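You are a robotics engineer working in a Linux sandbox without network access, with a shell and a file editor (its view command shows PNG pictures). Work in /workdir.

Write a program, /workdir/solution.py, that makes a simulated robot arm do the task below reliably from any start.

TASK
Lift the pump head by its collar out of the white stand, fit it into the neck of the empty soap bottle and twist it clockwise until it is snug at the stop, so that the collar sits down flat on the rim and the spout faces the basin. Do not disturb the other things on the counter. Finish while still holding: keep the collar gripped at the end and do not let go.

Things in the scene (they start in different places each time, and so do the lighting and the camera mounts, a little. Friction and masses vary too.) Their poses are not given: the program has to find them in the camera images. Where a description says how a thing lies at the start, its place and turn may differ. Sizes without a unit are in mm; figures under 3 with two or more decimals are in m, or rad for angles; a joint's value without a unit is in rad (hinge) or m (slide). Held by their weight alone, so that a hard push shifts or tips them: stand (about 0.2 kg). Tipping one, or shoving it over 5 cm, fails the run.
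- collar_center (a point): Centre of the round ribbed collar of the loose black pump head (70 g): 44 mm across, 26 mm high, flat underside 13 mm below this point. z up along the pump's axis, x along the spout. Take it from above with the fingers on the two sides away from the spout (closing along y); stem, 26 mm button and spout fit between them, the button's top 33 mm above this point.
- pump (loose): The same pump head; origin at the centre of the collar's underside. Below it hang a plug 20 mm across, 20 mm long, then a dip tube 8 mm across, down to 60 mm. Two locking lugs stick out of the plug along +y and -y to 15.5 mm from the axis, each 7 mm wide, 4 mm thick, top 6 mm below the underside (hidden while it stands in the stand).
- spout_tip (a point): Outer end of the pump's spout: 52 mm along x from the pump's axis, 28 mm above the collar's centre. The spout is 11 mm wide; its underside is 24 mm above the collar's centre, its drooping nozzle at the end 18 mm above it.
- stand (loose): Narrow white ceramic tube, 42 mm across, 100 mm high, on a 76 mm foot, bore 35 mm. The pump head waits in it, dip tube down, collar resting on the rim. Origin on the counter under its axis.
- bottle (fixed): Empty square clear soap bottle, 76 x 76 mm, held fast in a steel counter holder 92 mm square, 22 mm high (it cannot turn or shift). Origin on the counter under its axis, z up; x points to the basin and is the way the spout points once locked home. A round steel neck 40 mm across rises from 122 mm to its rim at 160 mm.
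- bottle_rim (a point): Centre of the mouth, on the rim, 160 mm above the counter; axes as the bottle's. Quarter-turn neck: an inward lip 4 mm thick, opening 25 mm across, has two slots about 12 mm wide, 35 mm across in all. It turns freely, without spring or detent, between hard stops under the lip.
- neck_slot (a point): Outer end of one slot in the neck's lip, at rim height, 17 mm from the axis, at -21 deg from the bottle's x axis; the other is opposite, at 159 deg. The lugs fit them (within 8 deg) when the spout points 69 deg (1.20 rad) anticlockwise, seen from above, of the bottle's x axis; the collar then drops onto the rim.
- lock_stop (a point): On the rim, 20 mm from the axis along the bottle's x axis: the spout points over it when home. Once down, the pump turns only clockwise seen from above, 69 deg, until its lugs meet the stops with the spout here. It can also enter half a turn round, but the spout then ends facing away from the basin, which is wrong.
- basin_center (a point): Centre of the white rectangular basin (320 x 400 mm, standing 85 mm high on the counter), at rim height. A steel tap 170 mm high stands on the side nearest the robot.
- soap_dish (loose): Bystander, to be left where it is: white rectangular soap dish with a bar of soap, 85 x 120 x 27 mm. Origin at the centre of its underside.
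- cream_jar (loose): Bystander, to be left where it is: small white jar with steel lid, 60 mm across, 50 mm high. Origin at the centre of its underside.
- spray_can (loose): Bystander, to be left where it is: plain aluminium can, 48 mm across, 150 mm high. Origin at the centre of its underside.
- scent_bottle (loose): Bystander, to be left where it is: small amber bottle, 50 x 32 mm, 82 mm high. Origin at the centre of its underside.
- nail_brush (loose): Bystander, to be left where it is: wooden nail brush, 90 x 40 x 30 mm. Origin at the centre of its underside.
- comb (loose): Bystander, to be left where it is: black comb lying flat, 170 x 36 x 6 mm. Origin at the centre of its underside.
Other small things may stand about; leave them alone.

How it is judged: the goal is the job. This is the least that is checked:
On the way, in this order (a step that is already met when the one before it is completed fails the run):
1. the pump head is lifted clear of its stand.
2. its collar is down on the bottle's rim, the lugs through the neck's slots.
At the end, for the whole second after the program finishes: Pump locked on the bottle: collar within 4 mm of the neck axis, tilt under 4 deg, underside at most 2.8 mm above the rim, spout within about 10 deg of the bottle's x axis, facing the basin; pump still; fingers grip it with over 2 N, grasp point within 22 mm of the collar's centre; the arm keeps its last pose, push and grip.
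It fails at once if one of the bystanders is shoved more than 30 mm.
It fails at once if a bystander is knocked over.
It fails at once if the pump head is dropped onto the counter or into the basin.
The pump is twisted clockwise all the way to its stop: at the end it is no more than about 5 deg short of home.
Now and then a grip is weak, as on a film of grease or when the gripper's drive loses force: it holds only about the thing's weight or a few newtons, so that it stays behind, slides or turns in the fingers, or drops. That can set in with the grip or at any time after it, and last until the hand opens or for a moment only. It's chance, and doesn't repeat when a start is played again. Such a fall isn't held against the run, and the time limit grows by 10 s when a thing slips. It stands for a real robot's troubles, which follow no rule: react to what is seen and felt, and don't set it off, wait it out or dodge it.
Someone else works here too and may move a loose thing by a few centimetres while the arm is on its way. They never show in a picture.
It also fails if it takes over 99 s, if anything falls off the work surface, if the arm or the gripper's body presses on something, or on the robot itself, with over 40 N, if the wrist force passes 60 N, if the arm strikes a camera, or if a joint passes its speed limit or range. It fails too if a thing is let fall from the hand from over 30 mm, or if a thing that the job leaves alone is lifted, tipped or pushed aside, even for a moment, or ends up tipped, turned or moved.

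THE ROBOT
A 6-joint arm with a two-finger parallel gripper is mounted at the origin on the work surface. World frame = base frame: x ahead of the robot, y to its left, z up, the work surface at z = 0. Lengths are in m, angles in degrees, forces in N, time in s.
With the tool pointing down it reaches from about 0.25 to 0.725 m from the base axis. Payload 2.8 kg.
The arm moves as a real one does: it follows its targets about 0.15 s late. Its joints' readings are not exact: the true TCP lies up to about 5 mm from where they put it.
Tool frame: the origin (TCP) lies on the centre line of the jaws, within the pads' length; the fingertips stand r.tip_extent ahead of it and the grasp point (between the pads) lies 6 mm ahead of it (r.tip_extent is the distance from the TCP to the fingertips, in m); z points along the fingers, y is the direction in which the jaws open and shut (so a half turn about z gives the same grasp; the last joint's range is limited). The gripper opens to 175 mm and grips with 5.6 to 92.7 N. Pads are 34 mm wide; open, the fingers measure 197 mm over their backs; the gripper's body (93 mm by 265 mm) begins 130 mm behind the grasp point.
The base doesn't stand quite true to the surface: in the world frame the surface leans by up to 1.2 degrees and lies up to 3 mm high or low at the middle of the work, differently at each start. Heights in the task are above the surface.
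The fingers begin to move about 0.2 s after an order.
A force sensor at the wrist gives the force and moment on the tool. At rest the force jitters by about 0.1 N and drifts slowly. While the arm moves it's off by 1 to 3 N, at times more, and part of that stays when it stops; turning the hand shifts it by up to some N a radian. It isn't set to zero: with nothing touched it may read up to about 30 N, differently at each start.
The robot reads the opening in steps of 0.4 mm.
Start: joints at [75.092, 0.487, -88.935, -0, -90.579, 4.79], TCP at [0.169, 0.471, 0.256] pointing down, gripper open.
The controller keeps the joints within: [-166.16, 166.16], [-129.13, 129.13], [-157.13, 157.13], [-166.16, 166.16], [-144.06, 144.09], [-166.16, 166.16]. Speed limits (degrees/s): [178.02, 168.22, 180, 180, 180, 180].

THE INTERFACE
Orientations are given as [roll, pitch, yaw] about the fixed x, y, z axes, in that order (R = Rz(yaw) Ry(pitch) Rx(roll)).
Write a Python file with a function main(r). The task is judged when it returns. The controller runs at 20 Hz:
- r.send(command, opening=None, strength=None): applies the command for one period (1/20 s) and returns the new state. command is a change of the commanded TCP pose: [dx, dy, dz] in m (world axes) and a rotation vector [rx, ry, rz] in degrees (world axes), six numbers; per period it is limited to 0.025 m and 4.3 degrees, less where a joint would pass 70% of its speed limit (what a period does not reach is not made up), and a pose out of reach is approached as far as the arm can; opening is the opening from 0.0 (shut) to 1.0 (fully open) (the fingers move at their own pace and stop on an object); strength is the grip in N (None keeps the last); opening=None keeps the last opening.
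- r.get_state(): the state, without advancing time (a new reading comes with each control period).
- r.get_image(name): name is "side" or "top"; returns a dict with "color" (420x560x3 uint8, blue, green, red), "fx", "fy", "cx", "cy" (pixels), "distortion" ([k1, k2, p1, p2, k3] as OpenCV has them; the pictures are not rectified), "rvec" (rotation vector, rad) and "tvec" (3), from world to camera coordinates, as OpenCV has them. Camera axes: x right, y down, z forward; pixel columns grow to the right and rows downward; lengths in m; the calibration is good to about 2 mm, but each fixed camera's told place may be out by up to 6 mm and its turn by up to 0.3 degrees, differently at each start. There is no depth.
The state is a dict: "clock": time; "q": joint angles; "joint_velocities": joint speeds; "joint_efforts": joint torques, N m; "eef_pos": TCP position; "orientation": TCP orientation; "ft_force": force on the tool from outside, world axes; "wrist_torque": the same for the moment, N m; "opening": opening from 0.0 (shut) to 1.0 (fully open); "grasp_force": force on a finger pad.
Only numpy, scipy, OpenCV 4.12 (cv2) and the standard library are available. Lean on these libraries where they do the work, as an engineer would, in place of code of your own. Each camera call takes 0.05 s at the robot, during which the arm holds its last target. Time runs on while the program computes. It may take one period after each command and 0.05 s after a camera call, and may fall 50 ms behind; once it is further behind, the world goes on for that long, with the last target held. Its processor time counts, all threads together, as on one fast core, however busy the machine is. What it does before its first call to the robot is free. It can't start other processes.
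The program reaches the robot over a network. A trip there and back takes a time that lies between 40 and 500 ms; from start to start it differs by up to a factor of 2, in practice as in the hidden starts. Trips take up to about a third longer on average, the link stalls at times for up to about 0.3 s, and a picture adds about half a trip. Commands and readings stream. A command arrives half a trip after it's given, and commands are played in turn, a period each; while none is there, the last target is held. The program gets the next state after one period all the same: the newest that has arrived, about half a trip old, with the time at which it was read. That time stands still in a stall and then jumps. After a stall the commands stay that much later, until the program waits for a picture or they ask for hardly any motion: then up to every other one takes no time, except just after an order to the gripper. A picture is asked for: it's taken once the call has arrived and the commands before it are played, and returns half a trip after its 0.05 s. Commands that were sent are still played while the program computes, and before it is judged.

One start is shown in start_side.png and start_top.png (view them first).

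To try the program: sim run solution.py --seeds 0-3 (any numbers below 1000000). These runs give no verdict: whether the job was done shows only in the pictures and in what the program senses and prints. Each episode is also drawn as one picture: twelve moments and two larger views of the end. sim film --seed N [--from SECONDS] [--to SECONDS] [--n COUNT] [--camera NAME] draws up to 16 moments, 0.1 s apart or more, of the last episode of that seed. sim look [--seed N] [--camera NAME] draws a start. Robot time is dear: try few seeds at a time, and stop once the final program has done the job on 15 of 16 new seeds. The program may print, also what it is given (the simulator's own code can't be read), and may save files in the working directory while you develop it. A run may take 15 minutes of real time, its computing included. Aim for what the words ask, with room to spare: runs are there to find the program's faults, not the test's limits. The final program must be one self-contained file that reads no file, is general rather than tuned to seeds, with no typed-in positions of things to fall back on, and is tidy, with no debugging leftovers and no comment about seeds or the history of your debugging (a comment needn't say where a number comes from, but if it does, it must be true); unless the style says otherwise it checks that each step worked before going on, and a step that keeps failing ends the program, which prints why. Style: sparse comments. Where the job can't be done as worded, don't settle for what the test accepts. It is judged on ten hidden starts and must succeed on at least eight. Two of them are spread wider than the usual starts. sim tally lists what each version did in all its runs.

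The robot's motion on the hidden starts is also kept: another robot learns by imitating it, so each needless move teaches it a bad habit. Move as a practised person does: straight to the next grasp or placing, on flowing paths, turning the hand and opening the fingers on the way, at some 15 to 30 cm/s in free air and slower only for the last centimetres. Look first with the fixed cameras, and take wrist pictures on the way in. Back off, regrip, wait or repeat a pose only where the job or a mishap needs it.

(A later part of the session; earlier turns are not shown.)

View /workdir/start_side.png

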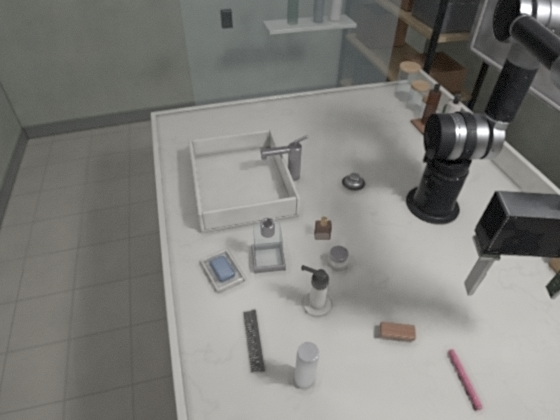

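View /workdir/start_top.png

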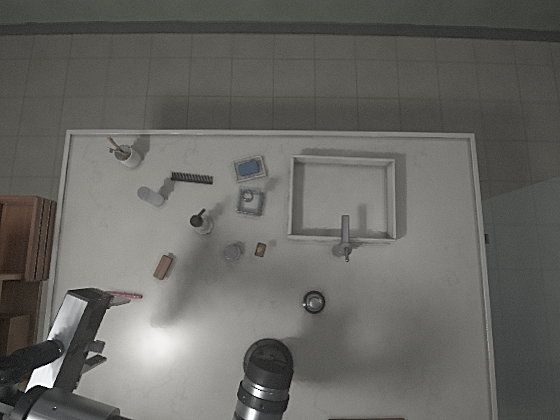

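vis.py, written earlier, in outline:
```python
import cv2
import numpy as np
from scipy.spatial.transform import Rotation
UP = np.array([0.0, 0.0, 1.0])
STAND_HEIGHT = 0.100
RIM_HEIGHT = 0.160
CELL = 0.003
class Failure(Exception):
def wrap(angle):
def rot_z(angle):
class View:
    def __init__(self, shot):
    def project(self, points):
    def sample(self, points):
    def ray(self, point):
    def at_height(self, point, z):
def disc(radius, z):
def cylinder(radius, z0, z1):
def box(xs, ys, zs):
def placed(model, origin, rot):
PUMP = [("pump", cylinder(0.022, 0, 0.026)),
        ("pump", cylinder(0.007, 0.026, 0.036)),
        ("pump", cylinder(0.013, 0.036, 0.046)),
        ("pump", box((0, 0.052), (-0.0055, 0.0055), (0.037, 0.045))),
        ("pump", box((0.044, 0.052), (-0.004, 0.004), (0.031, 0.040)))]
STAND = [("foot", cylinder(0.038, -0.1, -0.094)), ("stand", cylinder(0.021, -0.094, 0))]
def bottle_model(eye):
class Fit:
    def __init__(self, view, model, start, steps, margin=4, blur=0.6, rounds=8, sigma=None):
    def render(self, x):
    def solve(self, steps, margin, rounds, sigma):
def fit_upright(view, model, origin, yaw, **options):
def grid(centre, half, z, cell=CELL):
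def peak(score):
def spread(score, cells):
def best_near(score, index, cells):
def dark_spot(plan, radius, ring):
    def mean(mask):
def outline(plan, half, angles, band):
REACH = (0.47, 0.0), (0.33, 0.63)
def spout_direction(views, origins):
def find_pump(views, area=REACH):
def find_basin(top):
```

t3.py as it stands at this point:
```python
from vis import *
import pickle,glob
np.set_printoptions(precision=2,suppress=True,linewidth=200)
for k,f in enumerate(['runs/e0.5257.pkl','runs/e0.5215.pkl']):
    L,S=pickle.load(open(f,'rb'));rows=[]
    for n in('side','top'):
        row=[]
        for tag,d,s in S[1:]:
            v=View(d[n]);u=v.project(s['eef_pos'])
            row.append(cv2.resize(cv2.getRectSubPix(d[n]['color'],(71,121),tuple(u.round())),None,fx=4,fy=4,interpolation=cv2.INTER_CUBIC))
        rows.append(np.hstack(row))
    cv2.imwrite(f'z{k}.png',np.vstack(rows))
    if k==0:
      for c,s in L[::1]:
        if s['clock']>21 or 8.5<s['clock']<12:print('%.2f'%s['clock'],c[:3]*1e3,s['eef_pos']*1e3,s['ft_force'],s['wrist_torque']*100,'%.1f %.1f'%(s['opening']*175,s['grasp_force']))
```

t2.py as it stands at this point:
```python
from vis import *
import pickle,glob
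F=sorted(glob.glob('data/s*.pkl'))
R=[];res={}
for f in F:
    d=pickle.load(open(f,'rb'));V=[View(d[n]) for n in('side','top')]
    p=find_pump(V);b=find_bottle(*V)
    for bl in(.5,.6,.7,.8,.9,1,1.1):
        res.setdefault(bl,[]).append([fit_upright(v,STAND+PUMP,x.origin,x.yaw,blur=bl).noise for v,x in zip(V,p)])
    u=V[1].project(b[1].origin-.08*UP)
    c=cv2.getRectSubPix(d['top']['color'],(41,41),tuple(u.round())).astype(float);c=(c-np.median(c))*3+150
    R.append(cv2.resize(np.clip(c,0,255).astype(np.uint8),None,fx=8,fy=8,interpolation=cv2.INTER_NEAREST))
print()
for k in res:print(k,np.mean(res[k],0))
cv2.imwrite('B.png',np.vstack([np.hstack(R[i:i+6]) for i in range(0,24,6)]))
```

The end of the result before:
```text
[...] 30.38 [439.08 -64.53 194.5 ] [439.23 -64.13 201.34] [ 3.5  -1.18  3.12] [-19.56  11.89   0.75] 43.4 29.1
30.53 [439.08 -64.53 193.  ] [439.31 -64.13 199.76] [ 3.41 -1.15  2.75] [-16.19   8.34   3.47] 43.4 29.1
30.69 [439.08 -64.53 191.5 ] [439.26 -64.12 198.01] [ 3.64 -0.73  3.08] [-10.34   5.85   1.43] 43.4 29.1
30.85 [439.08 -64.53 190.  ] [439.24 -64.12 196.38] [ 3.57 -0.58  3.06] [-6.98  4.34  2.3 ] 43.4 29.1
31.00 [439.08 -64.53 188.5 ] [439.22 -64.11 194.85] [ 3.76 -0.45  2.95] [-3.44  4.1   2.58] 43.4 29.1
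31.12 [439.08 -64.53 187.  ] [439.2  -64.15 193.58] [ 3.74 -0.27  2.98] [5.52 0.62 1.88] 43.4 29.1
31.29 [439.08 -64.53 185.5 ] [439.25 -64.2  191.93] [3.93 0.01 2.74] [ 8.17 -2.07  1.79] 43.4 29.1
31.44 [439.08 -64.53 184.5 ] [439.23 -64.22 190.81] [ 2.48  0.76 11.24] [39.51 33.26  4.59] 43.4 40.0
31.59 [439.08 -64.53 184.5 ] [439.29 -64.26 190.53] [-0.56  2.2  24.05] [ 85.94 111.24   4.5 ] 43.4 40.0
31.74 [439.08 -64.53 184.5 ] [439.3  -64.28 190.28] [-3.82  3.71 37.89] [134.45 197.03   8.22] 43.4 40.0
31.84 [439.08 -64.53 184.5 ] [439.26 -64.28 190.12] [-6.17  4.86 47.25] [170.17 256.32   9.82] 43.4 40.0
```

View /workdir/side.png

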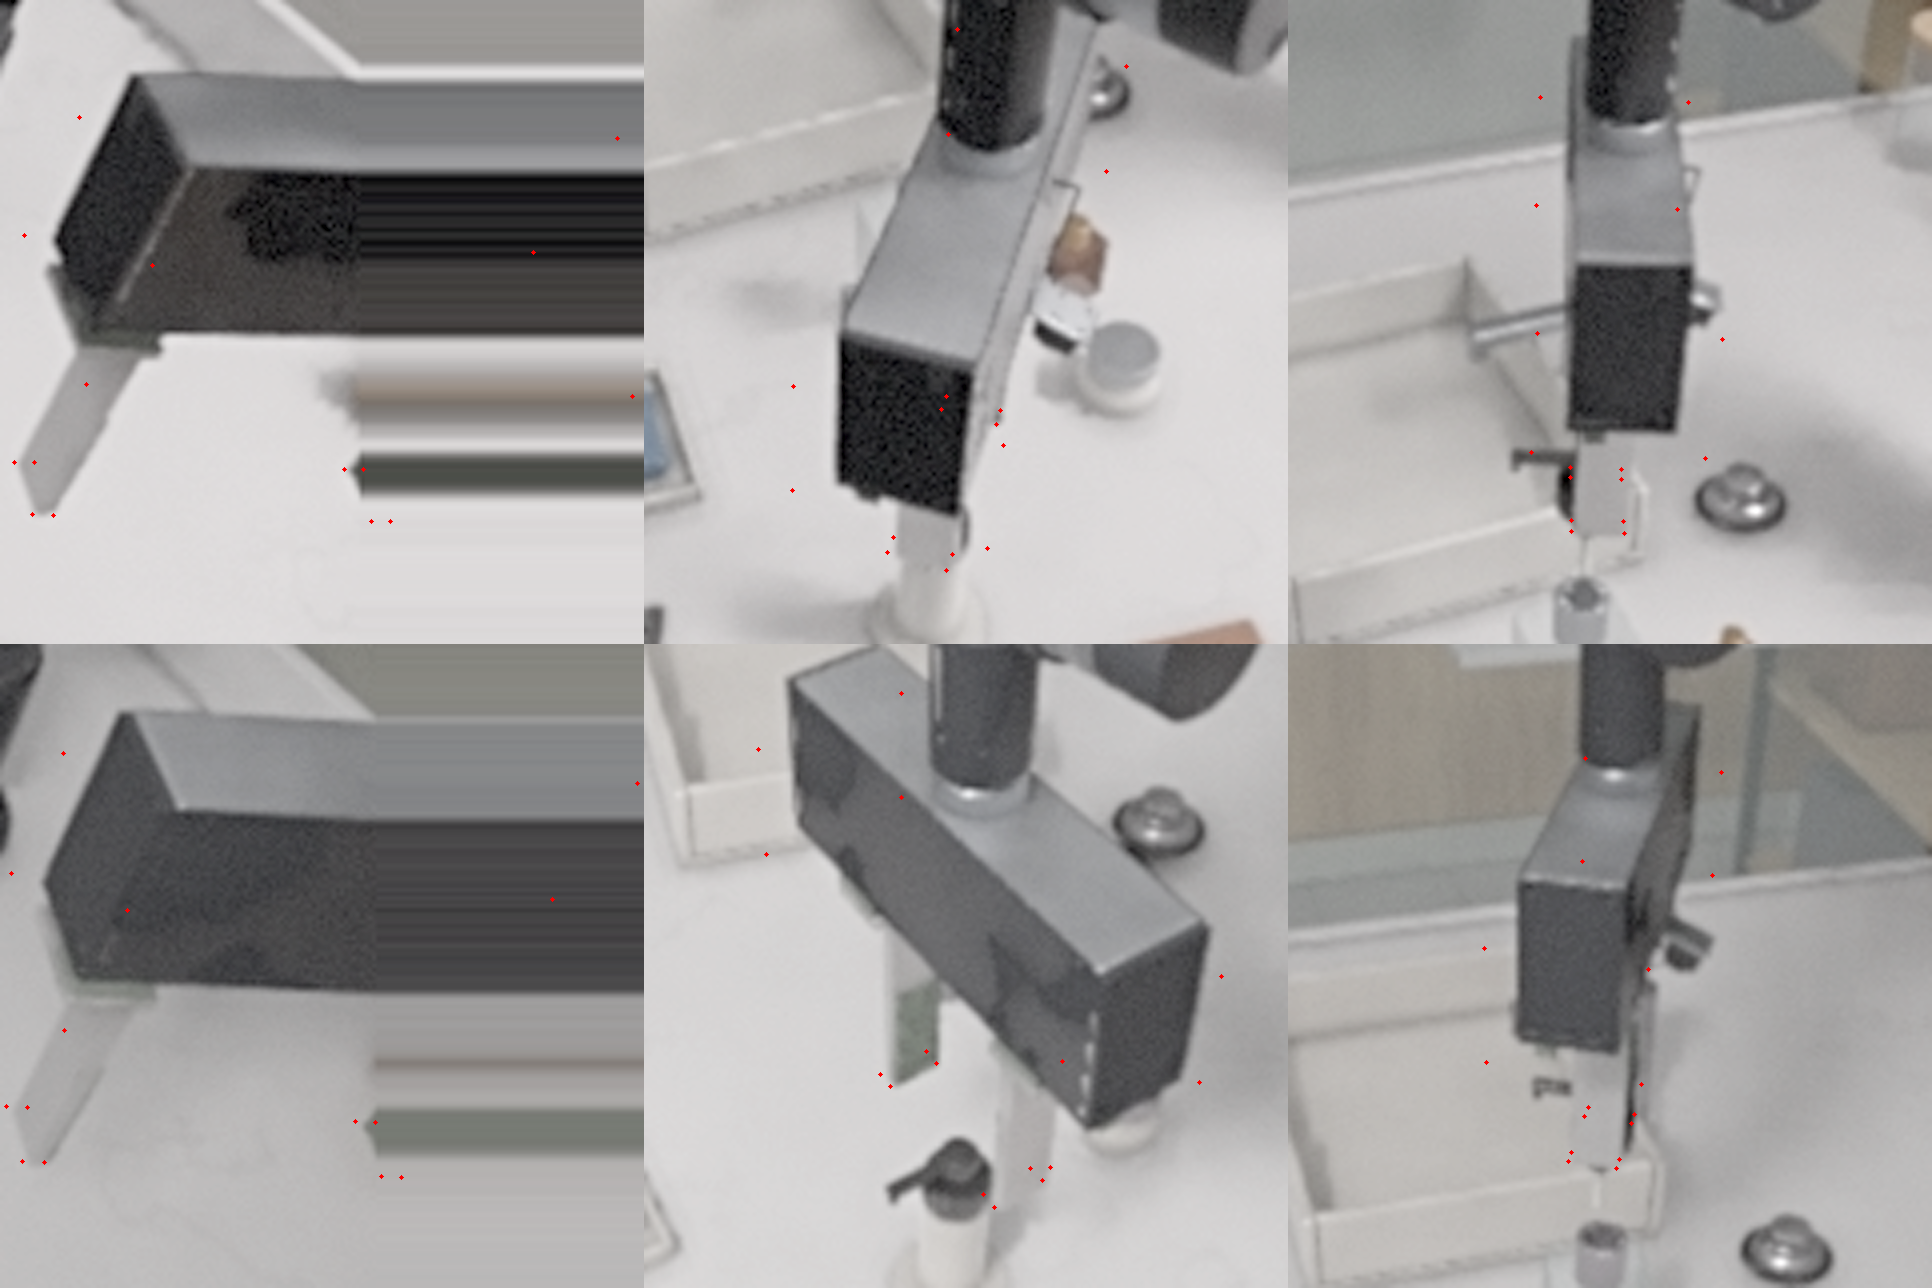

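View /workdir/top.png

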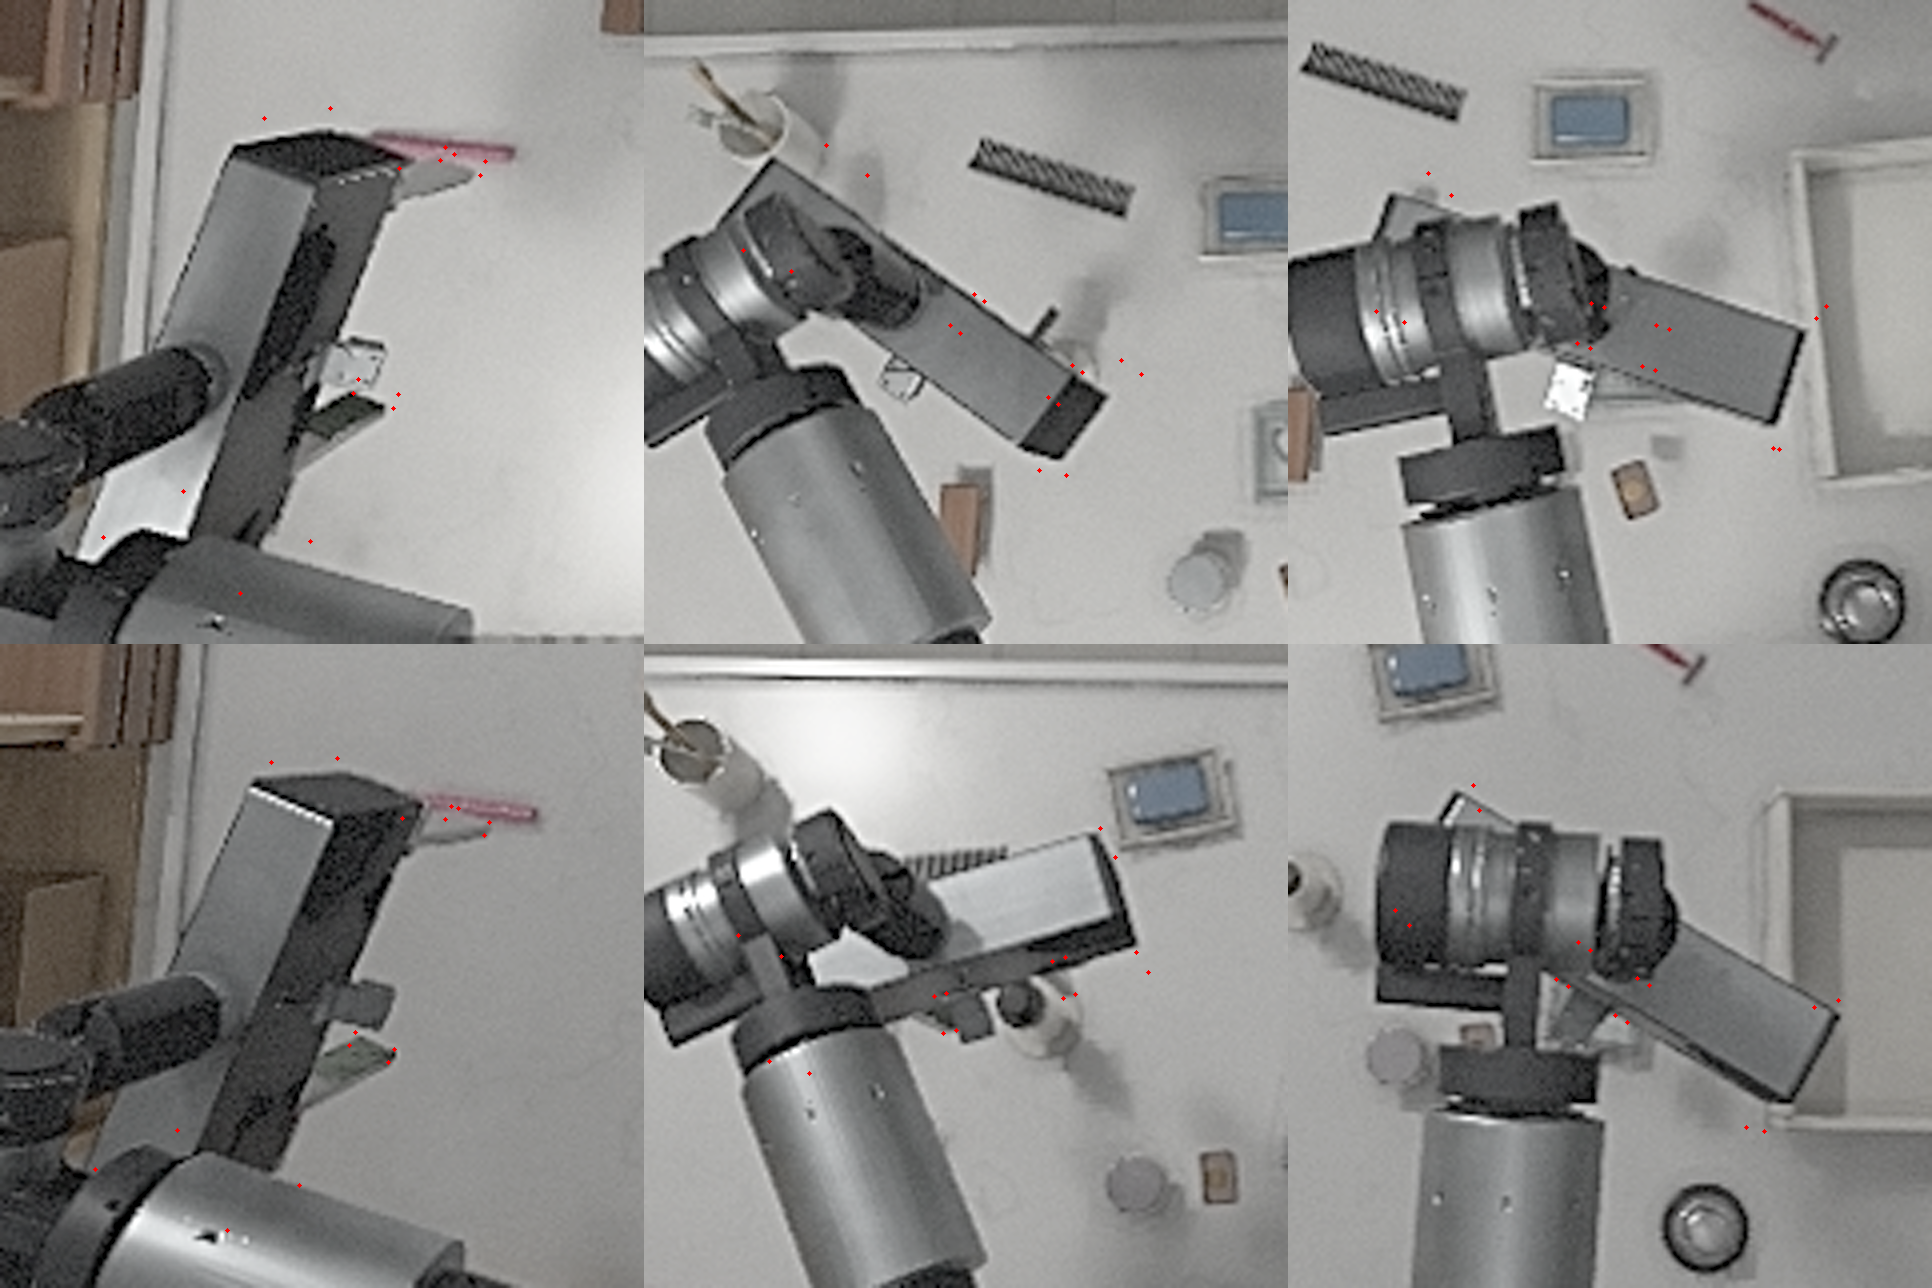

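```bash
cd /workdir; cat > t5.py <<'E'
from vis import *
import pickle,glob
from scipy.optimize import minimize
np.set_printoptions(precision=2,suppress=True,linewidth=200)
def edges(view,pos,R,lo,hi):
    eye=R.T@(view.eye-pos);pts=[];dirs=[]
    b=np.array([lo,hi])
    for ax in range(3):
        i,j=(ax+1)%3,(ax+2)%3
        for si in(0,1):
            for sj in(0,1):
                if (eye[i]-b[si,i])*(2*si-1)>0 or (eye[j]-b[sj,j])*(2*sj-1)>0:
                    n=[12,36,16][ax];p=np.zeros((n,3));p[:,i]=b[si,i];p[:,j]=b[sj,j];p[:,ax]=np.linspace(lo[ax]+.005,hi[ax]-.005,n)
                    pts.append(p);dirs.append(p+np.eye(3)[ax]*.001)
    a,c=(view.project(np.vstack(x)@R.T+pos) for x in(pts,dirs))
    d=c-a;return a,d[:,::-1]*[1,-1]/np.linalg.norm(d,axis=1,keepdims=True)
def score(view,a,n,sh):
    p=(a+sh[:,None]).astype(np.float32);n=(.7*n).astype(np.float32)
    f=lambda q:cv2.remap(view.sm,q,None,cv2.INTER_CUBIC,borderMode=cv2.BORDER_REPLICATE)
    return np.sqrt(abs(f(p+n)-f(p-n))+3).mean(1)
def G(h,s):
    x=np.arange(-h,h+1e-9,s);return np.stack(np.meshgrid(x,x),-1).reshape(-1,2)
def fit(view,pos,R,lo,hi,c=None):
    a,n=edges(view,pos,R,lo,hi)
    for h,s in((7,1),(1,.25),(.2,.07))[0 if c is None else 1:]:
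        sh=G(h,s)+(0 if c is None else c);sc=score(view,a,n,sh);c=sh[sc.argmax()]
    return c,sc.max(),a
O=[]
for f in['runs/e0.5257.pkl','runs/e0.5215.pkl']:
    L,S=pickle.load(open(f,'rb'))
    print([(round(b['clock'],1),round(b['grasp_force'],1)) for (_,a),(_,b) in zip(L,L[1:]) if abs(a['grasp_force']-b['grasp_force'])>1],[(t,round(s['clock'],1)) for t,d,s in S])
    for n in('side','top'):
        for tag,d,s in S:
            if tag in('gripped','tube'):continue
            v=View(d[n]);v.sm=cv2.GaussianBlur(v.grey,(0,0),.6);O.append((n,tag,v,s['eef_pos'],Rotation.from_euler('xyz',s['orientation'],degrees=True).as_matrix()))
def dims(x):return np.array([-x[0],-x[1],-x[3]])/1e3,np.array([x[0],x[1],-x[2]])/1e3
x=np.array([29,130,130,225.])
for it in range(4):
    C=[fit(v,p,R,*dims(x))[0] for _,_,v,p,R in O]
    for k in range(4):
        ds=np.arange(-8,8.1,1) if it<2 else np.arange(-1,1.1,.25)
        sc=[sum(fit(v,p,R,*dims(x+np.eye(4)[k]*d),c)[1] for (_,_,v,p,R),c in zip(O,C)) for d in ds]
        x[k]+=ds[np.argmax(sc)]
    print(x,max(sc))
ims=[]
for n,tag,v,p,R in O:
    c,s,a=fit(v,p,R,*dims(x));print(n,tag,c,round(s,1))
    u=a.mean(0).round();im=cv2.cvtColor(cv2.resize(cv2.getRectSubPix(v.grey,(131,131),tuple(u)),None,fx=2.5,fy=2.5).astype(np.uint8),8)
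    for q in a+c:cv2.circle(im,tuple(((q-u+65.5)*2.5-.5).round().astype(int)),1,(0,0,255),-1)
    ims.append(im)
cv2.imwrite('A.png',np.vstack([np.hstack(ims[i:i+6]) for i in range(0,24,6)]))
p,R=O[0][3:];CC=[]
for f in sorted(glob.glob('data/s*.pkl')):
    d=pickle.load(open(f,'rb'));c=[]
    for n in('side','top'):
        v=View(d[n]);v.sm=cv2.GaussianBlur(v.grey,(0,0),.6);c+=list(fit(v,p,R,*dims(x))[0])
    CC.append(c)
print(np.array(CC).T,np.mean(CC,0),np.std(CC,0))
E
python3 t5.py
```

View /workdir/A.png

```text
[(10.4, 40.0)] [('start', 1.4), ('hover', 7.0), ('around', 9.4), ('gripped', 12.4), ('lifted', 15.3), ('above', 19.1), ('tube', 22.5), ('contact', 31.4)]
[(9.4, 40.0), (9.6, 32.4), (9.7, 29.5), (31.4, 40.0)] [('start', 1.1), ('hover', 6.5), ('around', 8.5), ('gripped', 11.1), ('lifted', 13.7), ('above', 17.6), ('tube', 20.6), ('contact', 33.1)]
[ 30. 132. 122. 230.] 138.37752
[ 30. 133. 123. 230.] 144.3052
[ 30.25 133.   123.25 230.25] 144.36299
[ 30.25 133.   123.75 230.25] 144.39337
side start [ 5.15 -6.31] 6.0
side hover [ 1.83 -5.13] 5.8
side around [ 1.69 -5.24] 5.5
side lifted [ 1.44 -5.81] 5.9
side above [ 0.44 -5.24] 5.8
side contact [ 0.76 -5.06] 6.2
top start [-6.88  3.15] 6.3
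top hover [-4.99  0.83] 8.0
top around [-4.67  0.83] 7.9
top lifted [-5.42  0.76] 7.5
top above [-4.24  0.58] 6.3
top contact [-3.74  0.76] 6.6
side start [ 6.44 -5.49] 4.5
side hover [ 1.69 -4.74] 6.2
side around [ 1.4  -4.49] 6.3
side lifted [ 1.83 -5.67] 6.1
side above [ 0.76 -6.24] 5.1
side contact [ 0.76 -5.67] 5.3
top start [-3.42  0.83] 5.3
top hover [-0.99 -1.74] 6.1
top around [-0.31 -1.17] 5.9
top lifted [-1.38 -2.49] 5.9
top above [ 1.62 -1.06] 5.0
top contact [ 1.69 -0.99] 5.0
[[ 6.01  5.15  2.51  6.44  4.33  5.08  7.08  5.69  5.08  4.01  7.55  2.33  5.69  7.4   3.76  8.01  2.33  6.51  6.4   3.12  2.33  6.08  6.08  3.94]
 [-5.99 -6.31 -2.13 -5.42 -6.74 -7.06 -3.74 -6.63 -8.2  -3.81 -4.42 -8.06 -7.31 -8.2  -6.92 -4.49 -7.81 -8.2  -4.42 -6.13 -6.24 -5.74 -8.2  -8.2 ]
 [-5.49 -6.88 -4.63 -3.42 -3.63 -4.17 -3.24 -3.1  -3.99 -4.99 -4.1  -4.06 -5.17 -5.17 -6.35 -5.67 -2.81 -6.31 -3.99 -5.17 -3.31 -7.42 -4.31 -3.31]
 [-0.99  3.15 -0.92  0.83  1.33  0.76  3.12  2.62  0.94 -1.74  0.76  3.9   0.83  0.26  2.94  1.37  2.51  3.51  0.51  0.37  1.76  0.58  1.94  0.69]] [ 5.12 -6.27 -4.61  1.29] [1.72 1.68 1.24 1.43]
```

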